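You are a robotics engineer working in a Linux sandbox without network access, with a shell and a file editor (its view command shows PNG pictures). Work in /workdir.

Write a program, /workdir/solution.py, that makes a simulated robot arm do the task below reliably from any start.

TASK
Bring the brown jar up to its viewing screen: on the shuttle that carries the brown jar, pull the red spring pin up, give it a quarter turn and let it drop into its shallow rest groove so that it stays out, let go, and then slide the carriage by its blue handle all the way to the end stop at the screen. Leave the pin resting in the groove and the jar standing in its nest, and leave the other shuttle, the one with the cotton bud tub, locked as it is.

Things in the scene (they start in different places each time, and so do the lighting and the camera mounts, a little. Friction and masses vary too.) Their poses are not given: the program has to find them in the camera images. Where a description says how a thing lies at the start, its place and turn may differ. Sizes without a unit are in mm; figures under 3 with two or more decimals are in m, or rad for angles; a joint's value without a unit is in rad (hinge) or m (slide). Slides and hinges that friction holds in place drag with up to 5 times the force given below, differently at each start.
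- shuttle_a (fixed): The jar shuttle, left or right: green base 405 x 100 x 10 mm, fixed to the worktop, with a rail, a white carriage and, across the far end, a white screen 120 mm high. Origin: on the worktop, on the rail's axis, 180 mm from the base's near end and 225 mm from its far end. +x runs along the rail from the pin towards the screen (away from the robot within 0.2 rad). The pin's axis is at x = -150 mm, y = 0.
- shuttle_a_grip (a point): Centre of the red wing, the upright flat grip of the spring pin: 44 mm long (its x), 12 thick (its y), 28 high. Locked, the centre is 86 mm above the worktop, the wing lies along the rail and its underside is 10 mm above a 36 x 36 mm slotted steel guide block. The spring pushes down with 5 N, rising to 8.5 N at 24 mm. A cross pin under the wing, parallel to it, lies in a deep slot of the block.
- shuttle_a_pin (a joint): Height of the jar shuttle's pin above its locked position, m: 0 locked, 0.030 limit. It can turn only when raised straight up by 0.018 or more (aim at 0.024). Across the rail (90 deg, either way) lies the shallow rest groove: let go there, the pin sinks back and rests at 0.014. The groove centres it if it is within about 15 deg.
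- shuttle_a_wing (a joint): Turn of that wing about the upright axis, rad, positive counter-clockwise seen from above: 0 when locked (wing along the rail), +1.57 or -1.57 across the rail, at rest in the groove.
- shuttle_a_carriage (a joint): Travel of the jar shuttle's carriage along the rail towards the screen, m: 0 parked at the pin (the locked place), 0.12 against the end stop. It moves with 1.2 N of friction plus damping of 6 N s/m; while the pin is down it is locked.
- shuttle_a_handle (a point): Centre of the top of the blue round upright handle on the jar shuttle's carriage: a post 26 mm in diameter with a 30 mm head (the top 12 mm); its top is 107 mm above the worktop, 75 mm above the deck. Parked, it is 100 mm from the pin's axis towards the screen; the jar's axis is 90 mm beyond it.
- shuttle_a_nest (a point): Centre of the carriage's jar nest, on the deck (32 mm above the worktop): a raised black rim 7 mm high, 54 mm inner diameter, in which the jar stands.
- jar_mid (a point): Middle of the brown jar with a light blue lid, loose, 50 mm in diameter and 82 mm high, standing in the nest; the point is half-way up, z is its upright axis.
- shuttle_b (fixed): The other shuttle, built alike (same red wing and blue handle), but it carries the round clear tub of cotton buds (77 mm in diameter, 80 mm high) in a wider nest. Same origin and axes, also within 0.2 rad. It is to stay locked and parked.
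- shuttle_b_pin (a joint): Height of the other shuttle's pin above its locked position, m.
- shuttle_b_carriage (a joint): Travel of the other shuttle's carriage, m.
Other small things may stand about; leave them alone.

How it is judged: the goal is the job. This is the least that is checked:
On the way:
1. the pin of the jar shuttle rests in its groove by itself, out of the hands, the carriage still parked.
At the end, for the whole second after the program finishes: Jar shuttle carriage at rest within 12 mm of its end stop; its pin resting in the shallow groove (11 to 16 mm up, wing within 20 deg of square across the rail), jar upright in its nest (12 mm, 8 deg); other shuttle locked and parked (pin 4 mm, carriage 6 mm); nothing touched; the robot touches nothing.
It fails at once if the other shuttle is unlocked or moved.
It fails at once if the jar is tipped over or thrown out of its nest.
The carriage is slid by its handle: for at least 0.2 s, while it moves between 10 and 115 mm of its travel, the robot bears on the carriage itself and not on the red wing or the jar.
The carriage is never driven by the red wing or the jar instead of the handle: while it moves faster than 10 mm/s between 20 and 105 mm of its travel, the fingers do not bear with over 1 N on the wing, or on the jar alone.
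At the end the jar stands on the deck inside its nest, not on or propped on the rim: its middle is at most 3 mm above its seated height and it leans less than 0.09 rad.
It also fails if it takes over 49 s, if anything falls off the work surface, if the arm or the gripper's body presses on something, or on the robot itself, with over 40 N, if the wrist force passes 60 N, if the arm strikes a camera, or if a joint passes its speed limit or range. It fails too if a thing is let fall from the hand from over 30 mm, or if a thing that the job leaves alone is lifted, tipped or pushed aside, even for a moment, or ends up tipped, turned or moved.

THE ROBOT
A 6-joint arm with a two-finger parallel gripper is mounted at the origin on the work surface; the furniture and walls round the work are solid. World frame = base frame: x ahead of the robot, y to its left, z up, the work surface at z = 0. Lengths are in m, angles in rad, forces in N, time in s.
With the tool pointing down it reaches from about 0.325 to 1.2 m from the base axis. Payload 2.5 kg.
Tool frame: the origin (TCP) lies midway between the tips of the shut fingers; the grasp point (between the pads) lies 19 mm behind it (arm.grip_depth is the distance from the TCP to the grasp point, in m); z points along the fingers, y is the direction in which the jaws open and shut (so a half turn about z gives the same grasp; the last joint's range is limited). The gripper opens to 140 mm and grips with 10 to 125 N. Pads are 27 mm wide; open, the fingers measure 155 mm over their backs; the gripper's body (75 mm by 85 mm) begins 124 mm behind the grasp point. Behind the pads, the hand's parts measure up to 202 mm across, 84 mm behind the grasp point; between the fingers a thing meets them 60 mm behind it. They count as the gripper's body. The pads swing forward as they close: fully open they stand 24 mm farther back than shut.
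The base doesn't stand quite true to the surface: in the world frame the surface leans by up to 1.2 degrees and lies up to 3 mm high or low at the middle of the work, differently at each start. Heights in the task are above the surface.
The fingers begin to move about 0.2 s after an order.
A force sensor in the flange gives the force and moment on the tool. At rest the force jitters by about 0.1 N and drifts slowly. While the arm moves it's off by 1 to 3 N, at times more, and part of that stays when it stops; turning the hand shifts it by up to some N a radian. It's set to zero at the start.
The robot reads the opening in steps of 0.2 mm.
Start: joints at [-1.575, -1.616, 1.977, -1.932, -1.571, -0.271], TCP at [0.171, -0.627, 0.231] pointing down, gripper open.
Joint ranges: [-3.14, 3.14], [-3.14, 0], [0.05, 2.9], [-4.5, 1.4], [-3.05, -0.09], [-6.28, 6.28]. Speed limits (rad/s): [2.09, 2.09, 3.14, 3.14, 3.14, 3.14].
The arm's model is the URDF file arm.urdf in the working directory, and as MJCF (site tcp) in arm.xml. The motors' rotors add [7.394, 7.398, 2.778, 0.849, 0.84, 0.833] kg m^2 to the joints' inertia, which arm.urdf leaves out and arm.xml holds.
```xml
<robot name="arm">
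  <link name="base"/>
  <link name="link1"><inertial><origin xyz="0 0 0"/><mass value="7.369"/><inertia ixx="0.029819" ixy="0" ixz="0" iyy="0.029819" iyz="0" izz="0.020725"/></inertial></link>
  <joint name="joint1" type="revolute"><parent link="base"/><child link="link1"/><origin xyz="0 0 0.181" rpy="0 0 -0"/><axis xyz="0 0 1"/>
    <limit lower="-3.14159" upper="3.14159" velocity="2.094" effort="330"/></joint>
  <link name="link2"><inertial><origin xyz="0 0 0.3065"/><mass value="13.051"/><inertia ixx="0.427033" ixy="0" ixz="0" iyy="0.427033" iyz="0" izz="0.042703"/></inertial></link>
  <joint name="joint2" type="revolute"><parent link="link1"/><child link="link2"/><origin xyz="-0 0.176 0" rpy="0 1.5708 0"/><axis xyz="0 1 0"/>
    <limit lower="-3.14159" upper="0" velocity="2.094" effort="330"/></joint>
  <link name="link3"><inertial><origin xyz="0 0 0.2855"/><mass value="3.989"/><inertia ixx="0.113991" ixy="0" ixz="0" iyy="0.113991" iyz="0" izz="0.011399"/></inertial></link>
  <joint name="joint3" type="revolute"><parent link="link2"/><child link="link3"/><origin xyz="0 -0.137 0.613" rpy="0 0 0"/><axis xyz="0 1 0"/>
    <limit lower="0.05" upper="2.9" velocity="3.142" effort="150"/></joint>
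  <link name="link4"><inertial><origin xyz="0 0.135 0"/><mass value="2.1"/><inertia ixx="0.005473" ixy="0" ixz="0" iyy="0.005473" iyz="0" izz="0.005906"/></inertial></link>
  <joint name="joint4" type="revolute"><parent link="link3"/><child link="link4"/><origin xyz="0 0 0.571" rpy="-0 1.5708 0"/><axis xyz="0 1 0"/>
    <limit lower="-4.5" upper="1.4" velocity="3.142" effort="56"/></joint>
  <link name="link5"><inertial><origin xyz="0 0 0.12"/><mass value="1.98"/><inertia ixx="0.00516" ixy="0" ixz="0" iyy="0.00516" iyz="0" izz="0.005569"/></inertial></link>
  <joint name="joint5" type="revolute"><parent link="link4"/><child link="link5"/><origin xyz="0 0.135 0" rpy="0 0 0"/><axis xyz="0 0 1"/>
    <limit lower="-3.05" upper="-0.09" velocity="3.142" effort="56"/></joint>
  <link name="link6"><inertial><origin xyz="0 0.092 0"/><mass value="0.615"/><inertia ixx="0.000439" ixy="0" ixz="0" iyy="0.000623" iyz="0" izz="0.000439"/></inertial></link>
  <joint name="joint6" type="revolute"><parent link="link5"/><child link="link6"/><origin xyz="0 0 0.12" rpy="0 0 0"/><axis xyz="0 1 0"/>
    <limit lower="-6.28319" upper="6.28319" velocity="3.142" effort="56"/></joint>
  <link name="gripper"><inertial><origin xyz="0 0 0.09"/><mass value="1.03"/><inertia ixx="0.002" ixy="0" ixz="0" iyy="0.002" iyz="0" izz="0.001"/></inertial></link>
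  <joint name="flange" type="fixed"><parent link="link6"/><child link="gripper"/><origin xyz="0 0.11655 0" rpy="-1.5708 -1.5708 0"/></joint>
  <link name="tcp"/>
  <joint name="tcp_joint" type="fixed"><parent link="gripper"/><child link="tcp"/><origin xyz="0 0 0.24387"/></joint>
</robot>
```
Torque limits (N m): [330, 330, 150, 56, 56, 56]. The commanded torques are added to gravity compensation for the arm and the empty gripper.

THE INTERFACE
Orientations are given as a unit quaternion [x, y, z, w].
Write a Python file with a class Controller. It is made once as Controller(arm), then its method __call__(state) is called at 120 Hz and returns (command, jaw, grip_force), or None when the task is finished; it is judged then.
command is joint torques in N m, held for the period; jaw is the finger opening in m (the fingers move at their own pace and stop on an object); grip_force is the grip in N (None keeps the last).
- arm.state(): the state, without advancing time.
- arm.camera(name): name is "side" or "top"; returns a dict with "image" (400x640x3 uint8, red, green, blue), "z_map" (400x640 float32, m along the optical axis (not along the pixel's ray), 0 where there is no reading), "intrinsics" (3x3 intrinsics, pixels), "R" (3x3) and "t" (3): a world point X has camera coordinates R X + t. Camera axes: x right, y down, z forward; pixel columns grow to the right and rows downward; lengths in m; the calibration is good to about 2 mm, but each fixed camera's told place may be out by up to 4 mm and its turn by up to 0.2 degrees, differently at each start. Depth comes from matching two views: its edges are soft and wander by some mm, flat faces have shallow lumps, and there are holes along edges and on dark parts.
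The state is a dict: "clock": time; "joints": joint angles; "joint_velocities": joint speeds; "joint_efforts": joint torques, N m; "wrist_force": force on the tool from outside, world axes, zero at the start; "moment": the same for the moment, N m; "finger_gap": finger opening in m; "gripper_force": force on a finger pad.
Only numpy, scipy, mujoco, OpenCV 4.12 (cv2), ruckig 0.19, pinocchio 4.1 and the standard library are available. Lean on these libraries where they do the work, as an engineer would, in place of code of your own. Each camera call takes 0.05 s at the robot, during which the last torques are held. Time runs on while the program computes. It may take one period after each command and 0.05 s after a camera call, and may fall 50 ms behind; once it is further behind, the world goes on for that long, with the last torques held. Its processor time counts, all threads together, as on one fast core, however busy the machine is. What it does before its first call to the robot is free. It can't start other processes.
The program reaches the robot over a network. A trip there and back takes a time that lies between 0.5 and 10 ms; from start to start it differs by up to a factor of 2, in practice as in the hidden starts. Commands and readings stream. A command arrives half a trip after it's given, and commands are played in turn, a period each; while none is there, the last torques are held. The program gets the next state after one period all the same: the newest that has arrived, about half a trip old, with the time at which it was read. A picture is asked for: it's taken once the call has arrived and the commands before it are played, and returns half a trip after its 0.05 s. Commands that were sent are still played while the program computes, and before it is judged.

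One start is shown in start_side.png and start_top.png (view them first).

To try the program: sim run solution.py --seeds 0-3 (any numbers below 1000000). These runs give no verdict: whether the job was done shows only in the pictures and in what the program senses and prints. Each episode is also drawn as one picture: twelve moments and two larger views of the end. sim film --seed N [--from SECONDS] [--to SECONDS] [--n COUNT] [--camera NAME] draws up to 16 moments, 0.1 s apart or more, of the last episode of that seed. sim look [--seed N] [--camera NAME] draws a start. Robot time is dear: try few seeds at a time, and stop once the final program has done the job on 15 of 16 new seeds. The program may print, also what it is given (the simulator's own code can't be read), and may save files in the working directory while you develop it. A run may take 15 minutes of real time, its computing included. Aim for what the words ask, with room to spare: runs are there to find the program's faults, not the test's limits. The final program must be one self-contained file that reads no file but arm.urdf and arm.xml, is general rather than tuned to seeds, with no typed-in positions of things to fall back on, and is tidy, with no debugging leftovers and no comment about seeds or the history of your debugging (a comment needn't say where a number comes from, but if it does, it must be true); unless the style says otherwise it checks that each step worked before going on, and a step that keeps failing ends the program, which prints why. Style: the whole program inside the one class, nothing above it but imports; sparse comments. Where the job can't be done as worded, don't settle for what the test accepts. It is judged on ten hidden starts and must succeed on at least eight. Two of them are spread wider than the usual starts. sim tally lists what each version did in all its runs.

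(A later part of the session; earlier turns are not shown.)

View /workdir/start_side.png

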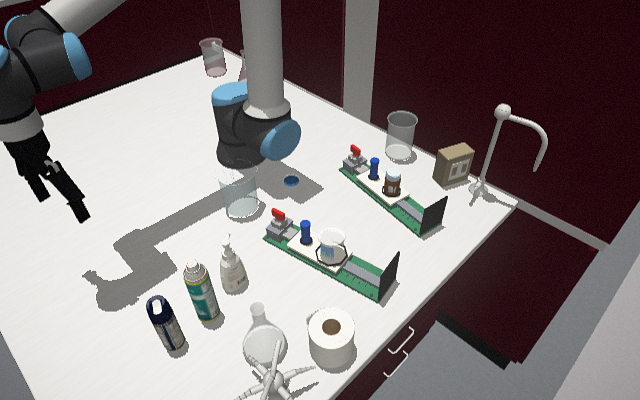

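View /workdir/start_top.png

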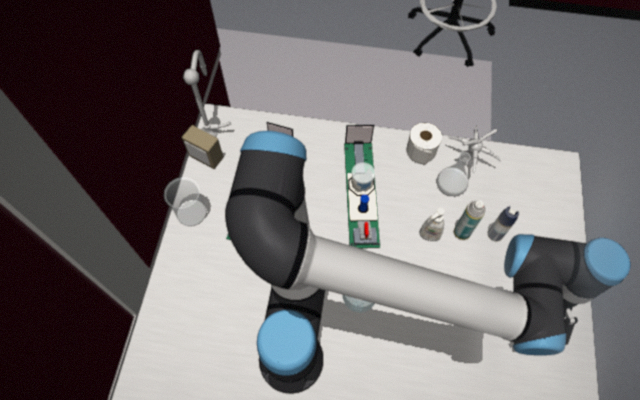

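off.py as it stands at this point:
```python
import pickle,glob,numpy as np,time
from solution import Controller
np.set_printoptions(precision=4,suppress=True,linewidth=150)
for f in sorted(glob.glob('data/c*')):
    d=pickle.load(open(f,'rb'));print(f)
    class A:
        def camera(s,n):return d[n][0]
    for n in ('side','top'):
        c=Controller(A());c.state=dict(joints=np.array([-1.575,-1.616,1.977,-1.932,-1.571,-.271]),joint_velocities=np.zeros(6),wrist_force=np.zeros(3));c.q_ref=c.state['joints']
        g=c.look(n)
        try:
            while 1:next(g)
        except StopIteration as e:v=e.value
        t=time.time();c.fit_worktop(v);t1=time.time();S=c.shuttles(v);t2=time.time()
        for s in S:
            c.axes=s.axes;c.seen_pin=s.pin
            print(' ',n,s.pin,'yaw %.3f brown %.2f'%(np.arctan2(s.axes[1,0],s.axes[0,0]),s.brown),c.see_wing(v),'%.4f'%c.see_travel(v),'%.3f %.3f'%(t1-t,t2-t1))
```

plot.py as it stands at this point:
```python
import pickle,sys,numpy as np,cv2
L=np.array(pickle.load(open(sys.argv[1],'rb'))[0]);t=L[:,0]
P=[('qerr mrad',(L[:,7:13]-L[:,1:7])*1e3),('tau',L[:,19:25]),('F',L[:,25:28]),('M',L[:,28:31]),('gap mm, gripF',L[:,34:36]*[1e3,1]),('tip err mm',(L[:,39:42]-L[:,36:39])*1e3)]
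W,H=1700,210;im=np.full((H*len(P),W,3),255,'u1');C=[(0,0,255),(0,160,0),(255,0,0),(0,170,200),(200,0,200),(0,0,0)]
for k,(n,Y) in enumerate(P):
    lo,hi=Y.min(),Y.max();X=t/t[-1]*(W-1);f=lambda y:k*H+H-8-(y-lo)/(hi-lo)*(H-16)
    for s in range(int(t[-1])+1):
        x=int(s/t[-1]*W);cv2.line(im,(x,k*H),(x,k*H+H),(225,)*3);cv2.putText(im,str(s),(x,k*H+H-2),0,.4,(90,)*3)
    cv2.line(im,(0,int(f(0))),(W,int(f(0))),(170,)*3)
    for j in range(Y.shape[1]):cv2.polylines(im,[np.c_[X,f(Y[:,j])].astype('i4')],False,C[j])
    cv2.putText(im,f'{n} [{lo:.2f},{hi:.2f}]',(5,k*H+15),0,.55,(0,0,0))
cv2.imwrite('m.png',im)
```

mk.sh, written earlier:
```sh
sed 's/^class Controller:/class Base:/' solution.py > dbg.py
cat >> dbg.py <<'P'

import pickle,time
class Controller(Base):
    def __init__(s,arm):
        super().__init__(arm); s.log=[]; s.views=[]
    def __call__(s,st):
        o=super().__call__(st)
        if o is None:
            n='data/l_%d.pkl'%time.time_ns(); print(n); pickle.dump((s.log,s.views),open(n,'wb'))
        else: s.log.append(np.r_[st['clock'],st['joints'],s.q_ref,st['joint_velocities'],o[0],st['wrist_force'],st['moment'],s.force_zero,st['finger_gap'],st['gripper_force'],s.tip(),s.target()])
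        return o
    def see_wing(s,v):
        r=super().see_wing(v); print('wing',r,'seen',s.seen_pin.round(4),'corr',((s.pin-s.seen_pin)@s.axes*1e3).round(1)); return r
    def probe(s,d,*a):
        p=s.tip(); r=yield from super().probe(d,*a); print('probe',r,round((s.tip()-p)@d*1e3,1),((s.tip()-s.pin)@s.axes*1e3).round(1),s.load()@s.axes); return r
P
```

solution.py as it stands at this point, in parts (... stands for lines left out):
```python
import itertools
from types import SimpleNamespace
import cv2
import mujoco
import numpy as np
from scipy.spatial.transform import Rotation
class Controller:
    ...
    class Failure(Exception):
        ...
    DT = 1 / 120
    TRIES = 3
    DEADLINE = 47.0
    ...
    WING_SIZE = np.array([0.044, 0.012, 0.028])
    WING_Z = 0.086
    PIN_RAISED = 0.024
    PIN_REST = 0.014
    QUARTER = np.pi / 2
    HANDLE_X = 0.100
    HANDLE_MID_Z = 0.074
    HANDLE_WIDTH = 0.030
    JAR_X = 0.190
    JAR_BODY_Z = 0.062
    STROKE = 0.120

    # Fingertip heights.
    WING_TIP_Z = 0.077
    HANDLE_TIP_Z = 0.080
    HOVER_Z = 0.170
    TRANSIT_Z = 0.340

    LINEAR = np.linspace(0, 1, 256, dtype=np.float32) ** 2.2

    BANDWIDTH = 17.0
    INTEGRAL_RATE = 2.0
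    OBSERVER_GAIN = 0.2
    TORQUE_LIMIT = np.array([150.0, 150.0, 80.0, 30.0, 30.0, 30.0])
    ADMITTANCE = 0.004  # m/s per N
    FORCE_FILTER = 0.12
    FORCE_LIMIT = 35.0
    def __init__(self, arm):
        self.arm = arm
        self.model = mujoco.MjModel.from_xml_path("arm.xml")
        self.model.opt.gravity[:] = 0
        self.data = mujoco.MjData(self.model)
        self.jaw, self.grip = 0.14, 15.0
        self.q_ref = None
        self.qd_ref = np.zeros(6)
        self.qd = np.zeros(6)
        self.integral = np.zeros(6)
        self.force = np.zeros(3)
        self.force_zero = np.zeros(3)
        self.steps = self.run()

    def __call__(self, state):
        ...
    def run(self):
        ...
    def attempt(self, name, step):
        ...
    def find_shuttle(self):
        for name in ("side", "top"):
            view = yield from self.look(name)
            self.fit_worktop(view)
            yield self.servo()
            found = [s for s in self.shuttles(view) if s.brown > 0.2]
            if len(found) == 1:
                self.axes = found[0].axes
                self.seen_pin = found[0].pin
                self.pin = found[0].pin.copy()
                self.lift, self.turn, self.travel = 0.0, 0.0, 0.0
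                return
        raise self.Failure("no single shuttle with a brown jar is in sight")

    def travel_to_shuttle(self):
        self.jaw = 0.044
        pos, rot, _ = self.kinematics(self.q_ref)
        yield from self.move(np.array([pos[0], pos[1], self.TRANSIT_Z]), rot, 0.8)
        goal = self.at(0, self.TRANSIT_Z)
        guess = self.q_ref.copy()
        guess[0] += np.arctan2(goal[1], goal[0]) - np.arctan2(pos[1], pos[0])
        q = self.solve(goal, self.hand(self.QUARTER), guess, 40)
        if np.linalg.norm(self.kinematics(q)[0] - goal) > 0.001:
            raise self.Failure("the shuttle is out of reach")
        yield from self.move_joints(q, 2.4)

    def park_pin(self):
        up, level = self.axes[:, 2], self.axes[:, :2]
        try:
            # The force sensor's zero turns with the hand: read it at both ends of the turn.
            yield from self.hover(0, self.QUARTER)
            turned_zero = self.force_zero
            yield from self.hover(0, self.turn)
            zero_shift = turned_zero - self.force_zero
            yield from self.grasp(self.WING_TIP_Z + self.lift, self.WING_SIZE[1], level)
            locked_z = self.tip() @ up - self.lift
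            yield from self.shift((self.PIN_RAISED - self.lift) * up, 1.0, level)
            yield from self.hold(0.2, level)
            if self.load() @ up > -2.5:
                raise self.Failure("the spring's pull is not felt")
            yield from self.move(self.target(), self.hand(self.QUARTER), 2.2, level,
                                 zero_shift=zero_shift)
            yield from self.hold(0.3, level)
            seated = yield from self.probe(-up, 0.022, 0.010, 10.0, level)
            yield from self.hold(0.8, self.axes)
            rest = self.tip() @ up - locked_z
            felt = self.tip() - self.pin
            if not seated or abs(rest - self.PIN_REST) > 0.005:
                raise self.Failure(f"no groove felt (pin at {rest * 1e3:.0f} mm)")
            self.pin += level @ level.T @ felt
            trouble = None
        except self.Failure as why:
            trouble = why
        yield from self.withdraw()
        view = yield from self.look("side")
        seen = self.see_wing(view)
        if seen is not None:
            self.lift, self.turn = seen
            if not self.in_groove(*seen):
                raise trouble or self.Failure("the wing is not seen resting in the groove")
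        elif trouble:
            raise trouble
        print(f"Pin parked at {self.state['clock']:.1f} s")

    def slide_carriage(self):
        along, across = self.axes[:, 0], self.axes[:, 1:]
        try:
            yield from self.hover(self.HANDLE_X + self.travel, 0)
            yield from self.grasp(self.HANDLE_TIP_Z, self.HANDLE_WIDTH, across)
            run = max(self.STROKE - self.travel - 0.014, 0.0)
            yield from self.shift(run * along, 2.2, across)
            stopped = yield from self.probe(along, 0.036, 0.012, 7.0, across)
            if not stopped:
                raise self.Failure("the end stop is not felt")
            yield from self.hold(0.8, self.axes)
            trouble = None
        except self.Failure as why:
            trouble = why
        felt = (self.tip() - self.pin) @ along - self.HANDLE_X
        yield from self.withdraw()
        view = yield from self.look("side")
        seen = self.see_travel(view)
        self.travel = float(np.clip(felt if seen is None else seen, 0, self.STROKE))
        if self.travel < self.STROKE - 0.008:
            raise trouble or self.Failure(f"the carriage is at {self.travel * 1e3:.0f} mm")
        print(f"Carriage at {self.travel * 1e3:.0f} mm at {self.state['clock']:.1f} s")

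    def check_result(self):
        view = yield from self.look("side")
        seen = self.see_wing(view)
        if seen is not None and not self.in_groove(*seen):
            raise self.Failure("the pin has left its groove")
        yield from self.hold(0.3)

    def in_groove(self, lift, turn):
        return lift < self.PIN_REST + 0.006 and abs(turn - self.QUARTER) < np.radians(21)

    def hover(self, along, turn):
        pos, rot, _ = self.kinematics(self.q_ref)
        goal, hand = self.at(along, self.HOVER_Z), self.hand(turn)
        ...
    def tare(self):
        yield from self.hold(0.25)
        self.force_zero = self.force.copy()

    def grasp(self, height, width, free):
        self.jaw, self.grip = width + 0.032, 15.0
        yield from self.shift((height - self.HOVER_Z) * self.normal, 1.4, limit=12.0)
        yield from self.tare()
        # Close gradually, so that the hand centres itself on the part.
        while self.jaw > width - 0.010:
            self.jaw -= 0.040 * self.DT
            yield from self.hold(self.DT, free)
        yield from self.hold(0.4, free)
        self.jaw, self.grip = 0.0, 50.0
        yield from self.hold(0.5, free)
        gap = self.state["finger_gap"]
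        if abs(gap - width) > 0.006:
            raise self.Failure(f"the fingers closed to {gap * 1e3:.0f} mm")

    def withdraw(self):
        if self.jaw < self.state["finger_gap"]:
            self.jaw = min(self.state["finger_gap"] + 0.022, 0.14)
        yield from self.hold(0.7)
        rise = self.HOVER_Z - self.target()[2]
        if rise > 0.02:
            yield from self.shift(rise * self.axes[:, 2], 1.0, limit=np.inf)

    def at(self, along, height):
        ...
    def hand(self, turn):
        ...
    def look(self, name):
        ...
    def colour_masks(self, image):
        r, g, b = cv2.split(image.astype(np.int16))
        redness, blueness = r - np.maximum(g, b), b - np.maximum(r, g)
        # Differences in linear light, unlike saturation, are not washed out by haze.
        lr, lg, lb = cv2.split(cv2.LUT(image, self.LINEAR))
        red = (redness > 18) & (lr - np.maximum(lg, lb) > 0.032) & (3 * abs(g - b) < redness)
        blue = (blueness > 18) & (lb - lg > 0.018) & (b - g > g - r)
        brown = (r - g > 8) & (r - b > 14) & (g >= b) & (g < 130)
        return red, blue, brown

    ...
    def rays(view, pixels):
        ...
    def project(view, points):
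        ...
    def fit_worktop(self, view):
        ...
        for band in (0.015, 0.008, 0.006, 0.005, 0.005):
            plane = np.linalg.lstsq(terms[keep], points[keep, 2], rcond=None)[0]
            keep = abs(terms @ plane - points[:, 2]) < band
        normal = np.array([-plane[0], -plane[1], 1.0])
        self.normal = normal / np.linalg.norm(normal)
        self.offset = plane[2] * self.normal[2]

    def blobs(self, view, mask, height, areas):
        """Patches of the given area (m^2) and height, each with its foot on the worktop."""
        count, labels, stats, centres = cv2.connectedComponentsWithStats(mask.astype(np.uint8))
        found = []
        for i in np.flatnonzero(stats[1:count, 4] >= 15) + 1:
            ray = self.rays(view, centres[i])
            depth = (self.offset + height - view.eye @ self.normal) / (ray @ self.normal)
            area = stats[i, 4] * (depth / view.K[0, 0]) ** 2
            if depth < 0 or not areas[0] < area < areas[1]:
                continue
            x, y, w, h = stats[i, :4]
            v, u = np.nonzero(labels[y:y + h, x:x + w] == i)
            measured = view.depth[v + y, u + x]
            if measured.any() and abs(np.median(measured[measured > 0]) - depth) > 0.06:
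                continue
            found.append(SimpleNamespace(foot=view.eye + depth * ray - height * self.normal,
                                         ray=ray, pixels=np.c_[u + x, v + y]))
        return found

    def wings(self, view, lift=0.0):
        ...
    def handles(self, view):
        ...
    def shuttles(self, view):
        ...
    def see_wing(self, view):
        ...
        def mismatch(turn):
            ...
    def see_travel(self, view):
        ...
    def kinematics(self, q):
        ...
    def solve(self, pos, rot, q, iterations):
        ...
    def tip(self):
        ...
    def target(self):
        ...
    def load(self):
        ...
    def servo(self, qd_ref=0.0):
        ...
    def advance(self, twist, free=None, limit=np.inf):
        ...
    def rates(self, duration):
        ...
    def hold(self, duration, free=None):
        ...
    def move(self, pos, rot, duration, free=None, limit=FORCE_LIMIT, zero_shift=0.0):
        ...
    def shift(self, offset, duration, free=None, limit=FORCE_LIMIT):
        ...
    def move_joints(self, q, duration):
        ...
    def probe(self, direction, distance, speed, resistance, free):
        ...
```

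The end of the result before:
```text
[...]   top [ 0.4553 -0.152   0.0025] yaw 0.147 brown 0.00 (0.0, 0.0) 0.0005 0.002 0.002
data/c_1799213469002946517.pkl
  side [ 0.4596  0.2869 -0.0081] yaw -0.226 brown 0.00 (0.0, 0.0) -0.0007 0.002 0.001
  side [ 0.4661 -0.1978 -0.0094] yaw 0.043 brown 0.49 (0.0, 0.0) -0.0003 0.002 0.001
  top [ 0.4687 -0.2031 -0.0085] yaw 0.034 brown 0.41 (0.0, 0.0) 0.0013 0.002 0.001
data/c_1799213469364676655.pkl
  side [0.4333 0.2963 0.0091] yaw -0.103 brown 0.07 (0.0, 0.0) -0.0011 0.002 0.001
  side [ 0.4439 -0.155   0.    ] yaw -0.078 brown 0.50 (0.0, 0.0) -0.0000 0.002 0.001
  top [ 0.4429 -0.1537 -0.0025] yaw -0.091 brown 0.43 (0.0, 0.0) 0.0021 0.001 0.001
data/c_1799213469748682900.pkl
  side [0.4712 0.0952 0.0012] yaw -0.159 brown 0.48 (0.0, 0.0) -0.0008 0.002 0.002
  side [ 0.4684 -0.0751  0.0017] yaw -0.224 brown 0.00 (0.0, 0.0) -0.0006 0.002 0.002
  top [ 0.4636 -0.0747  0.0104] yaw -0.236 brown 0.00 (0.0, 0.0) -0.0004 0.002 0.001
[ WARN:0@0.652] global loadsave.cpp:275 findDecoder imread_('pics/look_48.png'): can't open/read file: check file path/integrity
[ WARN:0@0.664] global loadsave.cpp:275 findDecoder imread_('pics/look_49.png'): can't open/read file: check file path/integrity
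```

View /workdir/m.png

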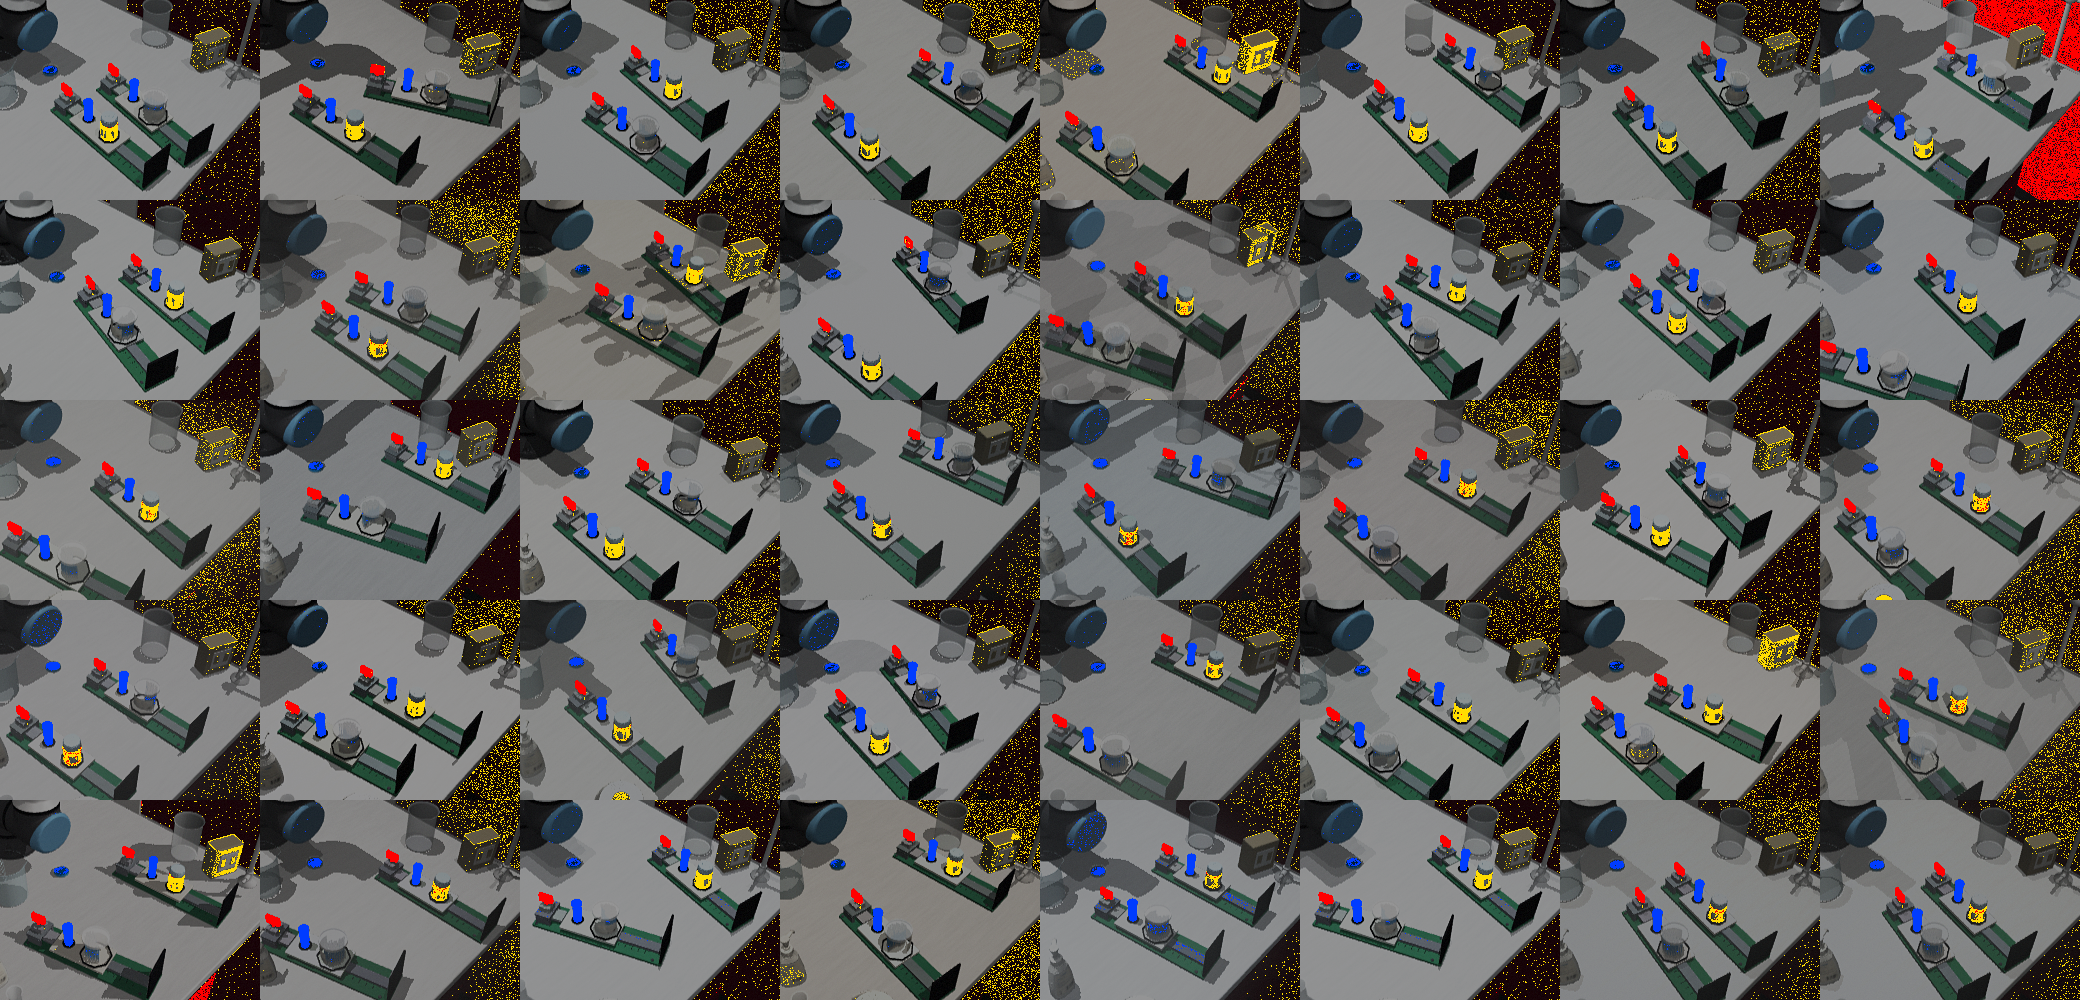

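```bash
cd /workdir; python3 -c "
import cv2,numpy as np
from solution import Controller
c=Controller(None);T=[]
for s in (21,17):
    I=cv2.imread(f'pics/look_{s}.png');r,b,br=c.colour_masks(I[...,::-1].copy())
    o=(I*.6).astype('u1');o[br]=(0,220,255);o[r]=(0,0,255);o[b]=(255,60,0);T.append(np.hstack([I[100:240,320:490],o[100:240,320:490]]))
cv2.imwrite('m.png',cv2.resize(np.vstack(T),None,fx=5,fy=5,interpolation=0))"
```

View /workdir/m.png

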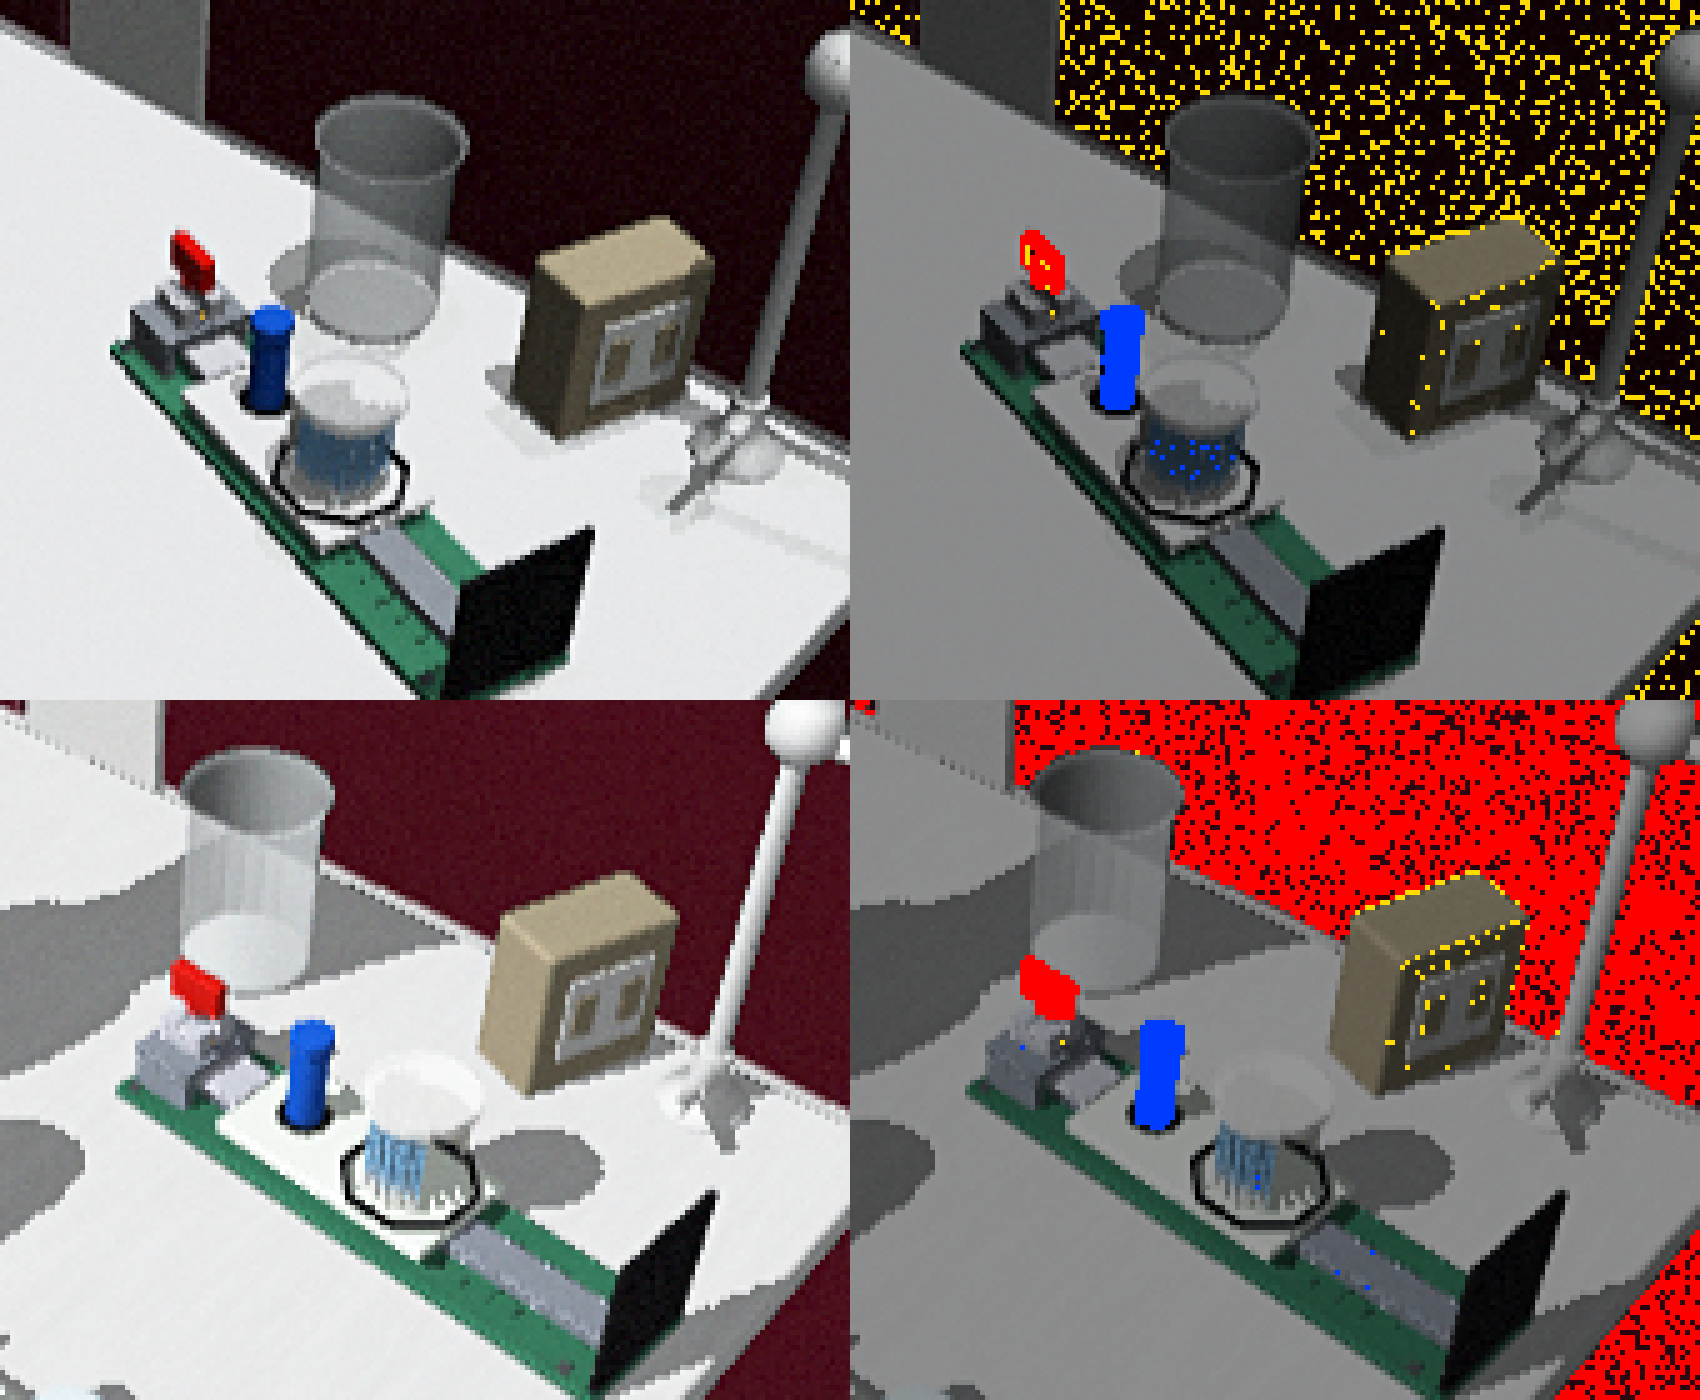

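```bash
cd /workdir; python3 - <<'E'
s=open('solution.py').read()
def rep(a,b,n=1):
    global s
    assert s.count(a)==n,a
    s=s.replace(a,b)
a=s.index('        # Differences in linear');b=s.index('        brown = (r - g')
s=s[:a]+'''        # Haze weakens these differences, but not those in linear light.
        lr, lg, lb = cv2.split(cv2.LUT(image, self.LINEAR))
        red = (redness > 32) | ((redness > 18) & (lr - lg > 0.032))
        blue = (blueness > 24) | ((blueness > 18) & (lb - lg > 0.018))
        red &= 3 * abs(g - b) < redness
        blue &= b - g > g - r
'''+s[b:]
rep('''            found = [s for s in self.shuttles(view) if s.brown > 0.2]
            if len(found) == 1:
''','''            found = sorted(self.shuttles(view), key=lambda s: -s.brown)
            if found and found[0].brown > max([0.2] + [2 * s.brown for s in found[1:]]):
''')
open('solution.py','w').write(s)
E
python3 off.py | grep side; sh mk.sh; sim run dbg.py --seeds 4,7,8 | tee o.txt; python3 plot.py $(grep -m1 -o 'data/l_.*' o.txt)
```

View /workdir/m.png

```text
  side [ 0.4819  0.1941 -0.0078] yaw 0.294 brown 0.00 (0.0, 0.0) -0.0001 0.002 0.002
  side [ 0.4585 -0.1221 -0.0068] yaw 0.185 brown 0.48 (0.0, 0.0) 0.0005 0.002 0.002
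  side [0.4245 0.089  0.0052] yaw -0.191 brown 0.68 (0.0, 0.0) -0.0006 0.002 0.002
  side [ 0.465  -0.1796  0.0015] yaw 0.018 brown 0.00 (0.0, 0.0) -0.0004 0.002 0.002
  side [0.3611 0.263  0.0041] yaw -0.152 brown 0.56 (0.0, 0.0) -0.0002 0.002 0.001
  side [ 0.4579 -0.1528 -0.0025] yaw 0.160 brown 0.00 (0.0, 0.0) -0.0014 0.002 0.001
  side [ 0.4596  0.2869 -0.0081] yaw -0.226 brown 0.00 (0.0, 0.0) -0.0007 0.002 0.001
  side [ 0.4661 -0.1978 -0.0094] yaw 0.043 brown 0.49 (0.0, 0.0) -0.0003 0.002 0.001
  side [0.4333 0.2963 0.0091] yaw -0.103 brown 0.07 (0.0, 0.0) -0.0011 0.002 0.001
  side [ 0.4441 -0.1551  0.    ] yaw -0.077 brown 0.50 (0.0, 0.0) -0.0003 0.002 0.001
  side [0.4712 0.0952 0.0012] yaw -0.159 brown 0.48 (0.0, 0.0) -0.0008 0.002 0.001
  side [ 0.4684 -0.0751  0.0017] yaw -0.224 brown 0.00 (0.0, 0.0) -0.0006 0.002 0.001
seed 4: ran (32.07 s)
  peaks (forces smoothed over 0.04 s; joint_speed as a share of its limit): {'wrist_N': 13.1, 'joint_speed': 0.63}
  printed:
    probe True 9.8 [ 1.8  0.7 90.9] [-3.38128976  0.76267448  0.36130245]
    wing (0.014, np.float64(1.5707963267948966)) seen [0.4712 0.0947 0.0016] corr [ 1.4  0.8 -0. ]
    Pin parked at 18.2 s
    probe True 13.6 [219.8  -0.8  80.5] [-10.72864313  -0.02758961  -0.03814861]
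    Carriage at 120 mm at 30.2 s
    wing (0.014, np.float64(1.6580627893946132)) seen [0.4712 0.0947 0.0016] corr [ 1.4  0.8 -0. ]
    Done
    data/l_1799214017515966303.pkl
seed 7: ran (32.09 s)
  peaks (forces smoothed over 0.04 s; joint_speed as a share of its limit): {'wrist_N': 11.88, 'joint_speed': 0.67}
  printed:
    probe True 9.9 [ 2.4 -3.4 90.9] [-2.68220256  1.78680552  0.4526057 ]
    wing (0.014, np.float64(1.5707963267948966)) seen [ 0.4299 -0.1207 -0.0032] corr [ 2.2 -3.3 -0. ]
    Pin parked at 18.2 s
    probe True 13.7 [219.9   0.7  80.4] [-9.66878719 -0.53666435  0.10561584]
    Carriage at 118 mm at 30.2 s
    wing (0.014, np.float64(1.6580627893946132)) seen [ 0.4299 -0.1207 -0.0032] corr [ 2.2 -3.3 -0. ]
    Done
    data/l_1799214016968083551.pkl
seed 8: ran (32.02 s)
  peaks (forces smoothed over 0.04 s; joint_speed as a share of its limit): {'wrist_N': 11.51, 'joint_speed': 0.65}
  printed:
    probe True 9.9 [-5.1 14.9 91.3] [-2.875919    0.2573416  -0.94576634]
    wing (0.014, np.float64(1.6580627893946132)) seen [0.4275 0.1043 0.0049] corr [-5.5 14.9 -0. ]
    Pin parked at 18.1 s
    probe True 13.6 [219.9  -6.2  80.8] [-9.13400859e+00 -5.31298227e-03  4.01626946e-02]
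    Carriage at 117 mm at 30.1 s
    wing (0.014, np.float64(1.6580627893946132)) seen [0.4275 0.1043 0.0049] corr [-5.5 14.9 -0. ]
    Done
    data/l_1799214017240847187.pkl
seed 4 drawn, picture: /workdir/pics/film_14_4.png
seed 7 drawn, picture: /workdir/pics/film_14_7.png
seed 8 drawn, picture: /workdir/pics/film_14_8.png
3 run
```

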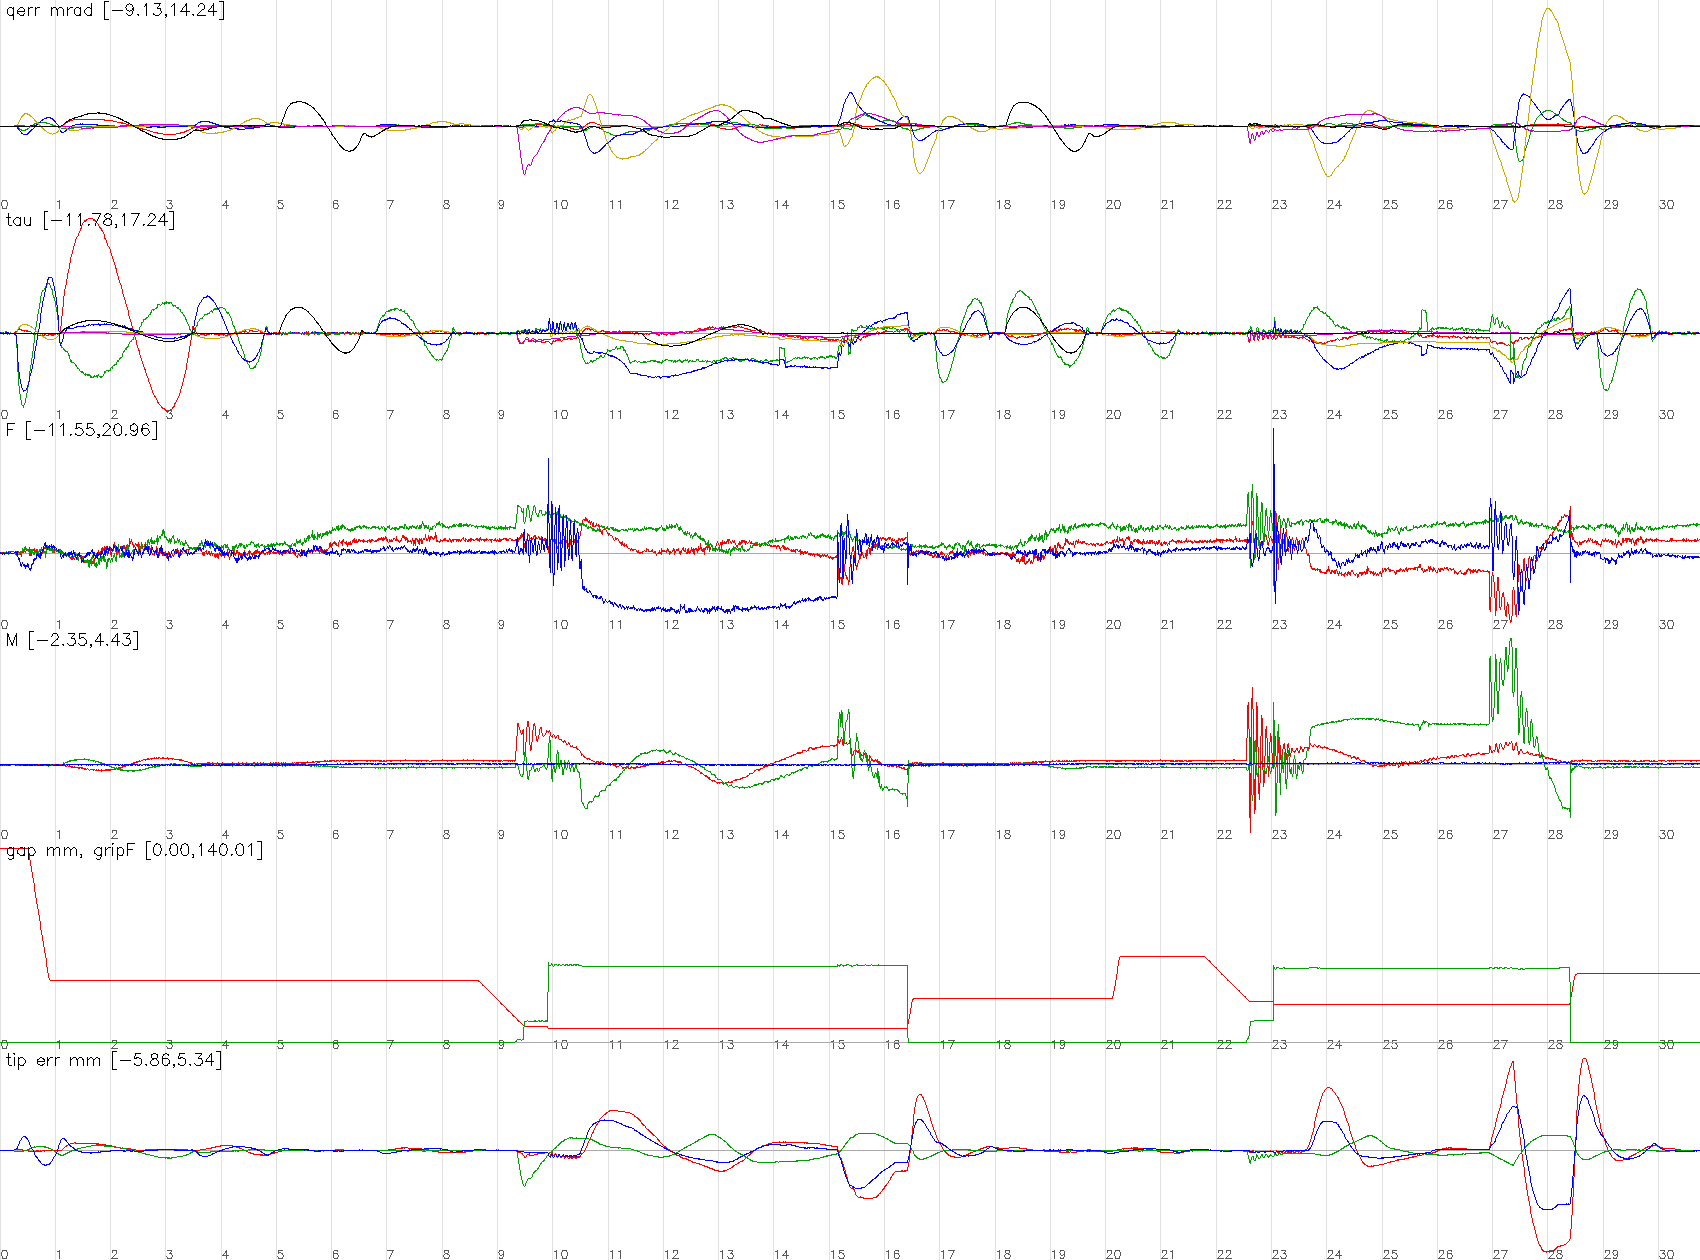

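```bash
cd /workdir; python3 - <<'E'
s=open('solution.py').read()
def rep(a,b,n=1):
    global s
    assert s.count(a)==n,a
    s=s.replace(a,b)
rep('''            self.fit_worktop(view)
            yield self.servo()
''','''            self.fit_worktop(view)
            yield self.servo()
            self.temper_height(self.shuttles(view))
''')
rep('''    def blobs(self''','''    def temper_height(self, shuttles):
        """Depth has a bias; the worktop is known to lie near z = 0 at the middle of the work."""
        if shuttles:
            middle = np.mean([s.pin + self.HANDLE_X * s.axes[:, 0] for s in shuttles], axis=0)
            self.offset -= middle[2] - np.clip(middle[2] / 2, -0.004, 0.004)

    def blobs(self''')
rep("WING_TIP_Z = 0.077","WING_TIP_Z = 0.075")
rep("width + 0.032, 15.0","width + 0.040, 15.0")
rep("self.jaw = 0.044","self.jaw = 0.052")
rep("self.jaw -= 0.040 *","self.jaw -= 0.045 *")
rep('''                raise self.Failure("the spring's pull is not felt")
''','''                raise self.Failure("the spring's pull is not felt")
            self.centre_on_jaws()
''')
rep('''            yield from self.hold(0.8, self.axes)
            rest = self.tip() @ up - locked_z
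            felt = self.tip() - self.pin
''','''            rest = self.tip() @ up - locked_z
''')
rep("            self.pin += level @ level.T @ felt\n","            self.centre_on_jaws()\n")
rep("            yield from self.hold(0.8, self.axes)\n","")
rep('''    def in_groove(''','''    def centre_on_jaws(self):
        """A gripped wing tells where the pin is along the closing direction."""
        pos, rot, _ = self.kinematics(self.state["joints"])
        self.pin += rot[:, 1] * ((pos - self.pin) @ rot[:, 1])

    def in_groove(''')
rep('''        self.force_zero = self.force.copy()

    def grasp''','''        self.force_zero = self.force.copy()
        self.free_integral = self.integral.copy()

    def grasp''')
rep('''        self.integral = np.zeros(6)
''','''        self.integral = np.zeros(6)
        self.free_integral = np.zeros(6)
''')
rep('''    def withdraw(self):
''','''    def relax(self):
        """Takes the load off the hand, so that it does not spring away on letting go."""
        q_change = self.state["joints"] - self.q_ref
        integral = self.integral
        for share in np.cumsum(self.rates(0.5)) * self.DT:
            self.integral = integral + share * (self.free_integral - integral)
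            self.q_ref = self.q_ref + XX
            yield self.servo()

    def withdraw(self):
        yield from self.relax()
''')
rep('''        q_change = self.state["joints"] - self.q_ref
        integral = self.integral
''','''        q_ref, q, integral = self.q_ref, self.state["joints"], self.integral
''')
rep("self.q_ref + XX","q_ref + share * (q - q_ref)")
rep('''(pos - self.pin) @ rot[:, 1])
''','''(pos - self.pin) @ rot[:, 1])
''')
rep('''        self.pin += rot[:, 1] * ((pos - self.pin) @ rot[:, 1])
''','''        closing = rot[:, 1] - (rot[:, 1] @ self.normal) * self.normal
        self.pin += closing * ((pos - self.pin) @ closing)
''')
open('solution.py','w').write(s)
E
cat >> mk.sh <<'E'
cat >> dbg.py <<'P'
    def temper_height(s,sh):
        o=s.offset; super().temper_height(sh); print('temper %.1f'%((s.offset-o)*1e3))
P
E
sh mk.sh; sim run dbg.py --seeds 8,3 | tee o.txt; python3 plot.py $(grep -m1 -o 'data/l_.*' o.txt)
cp dbg.py flt.py; cat >> flt.py <<'E'
    n=0;m=0
    def move(s,pos,rot,d,free=None,limit=35.,zero_shift=0.):
        if np.ndim(zero_shift) and s.n==0:
            s.n=1; rot=s.hand(0.8); zero_shift=zero_shift/2
        if d==2.2 and not np.ndim(zero_shift) and s.m==0:
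            s.m=1; pos=pos-s.axes[:,0]*.06
        return super().move(pos,rot,d,free,limit,zero_shift)
E
cp flt.py flt2.py; sed -i 's/n=0;m=0/n=0;m=1/' flt.py; sed -i 's/n=0;m=0/n=1;m=0/' flt2.py; sim run flt.py --seeds 9; sim run flt2.py --seeds 5
```

View /workdir/m.png

```text
seed 8: ran (31.57 s)
  peaks (forces smoothed over 0.04 s; joint_speed as a share of its limit): {'wrist_N': 11.66, 'joint_speed': 0.65}
  printed:
    temper -2.3
    probe True 10.0 [-3.6  3.6 89.1] [-2.95296009  0.38096227 -0.99082381]
    wing (0.014563450657332255, np.float64(1.6580627893946132)) seen [0.4256 0.1063 0.0026] corr [-3.6  7.5 -0. ]
    Pin parked at 17.9 s
    probe True 13.6 [219.9  -0.9  80.3] [-9.38535491 -0.48981411  0.24798266]
    Carriage at 118 mm at 29.7 s
    wing (0.01411994330060625, np.float64(1.6580627893946132)) seen [0.4256 0.1063 0.0026] corr [-3.6  7.5 -0. ]
    Done
    data/l_1799214090403032486.pkl
seed 3: ran (31.53 s)
  peaks (forces smoothed over 0.04 s; joint_speed as a share of its limit): {'wrist_N': 14.48, 'joint_speed': 0.68}
  printed:
    temper 3.4
    probe True 10.3 [-2.4  2.9 89.1] [-2.19252689  1.61858346  1.23169482]
    wing (0.014, np.float64(1.5707963267948966)) seen [ 0.4683 -0.1997 -0.006 ] corr [-2.4  0.3  0. ]
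    Pin parked at 17.9 s
    probe True 13.6 [219.9  -2.   80.4] [-12.86657929  -0.60156311   0.19731408]
    Carriage at 119 mm at 29.6 s
    wing (0.014, np.float64(1.5707963267948966)) seen [ 0.4683 -0.1997 -0.006 ] corr [-2.4  0.3  0. ]
    Done
    data/l_1799214089511285628.pkl
seed 3 drawn, picture: /workdir/pics/film_16_3.png
seed 8 drawn, picture: /workdir/pics/film_16_8.png
2 run
seed 9: ran (44.38 s)
  peaks (forces smoothed over 0.04 s; joint_speed as a share of its limit): {'wrist_N': 10.26, 'joint_speed': 0.68}
  printed:
    temper 0.4
    probe True 6.9 [ 0.5 -1.  91.8] [-2.66144538  2.21976108  0.20265385]
    wing (0.0163082963380529, np.float64(0.7853981633974483)) seen [ 0.4473 -0.082   0.0017] corr [ 0.8 -0.1 -0. ]
    Trouble parking the pin: the wing is not seen resting in the groove
    probe True 10.3 [ 0.5 -0.1 88.6] [-2.85572479  1.49110444  0.59178111]
    wing (0.014, np.float64(1.5707963267948966)) seen [ 0.4473 -0.082   0.0017] corr [ 1.2 -0.1 -0. ]
    Pin parked at 30.8 s
    probe True 13.5 [219.9  -1.1  80.6] [-8.39259184 -0.35242891  0.61352625]
    Carriage at 119 mm at 42.5 s
    wing (0.014, np.float64(1.5707963267948966)) seen [ 0.4473 -0.082   0.0017] corr [ 1.2 -0.1 -0. ]
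    Done
    data/l_1799214131088472547.pkl
seed 9 drawn, picture: /workdir/pics/film_17_9.png
1 run
seed 5: ran (43.55 s)
  peaks (forces smoothed over 0.04 s; joint_speed as a share of its limit): {'wrist_N': 11.23, 'joint_speed': 0.67}
  printed:
    temper -2.2
    probe True 9.9 [ 1.6 -1.7 88.8] [-2.17564564  2.12872134 -0.40328557]
    wing (0.014, np.float64(1.5707963267948966)) seen [ 0.4424 -0.1537 -0.0021] corr [1.6 1.6 0. ]
    Pin parked at 18.0 s
    probe False 35.9 [182.   -1.3  80.4] [-2.90995229 -0.8637628  -0.30767947]
    Trouble sliding the carriage: the end stop is not felt
    probe True 13.2 [219.4  -1.6  80.7] [-9.68931786 -0.6378431   0.71429366]
    Carriage at 119 mm at 41.7 s
    wing (0.014, np.float64(1.6580627893946132)) seen [ 0.4424 -0.1537 -0.0021] corr [1.6 1.6 0. ]
    Done
    data/l_1799214166521792251.pkl
seed 5 drawn, picture: /workdir/pics/film_18_5.png
1 run
```

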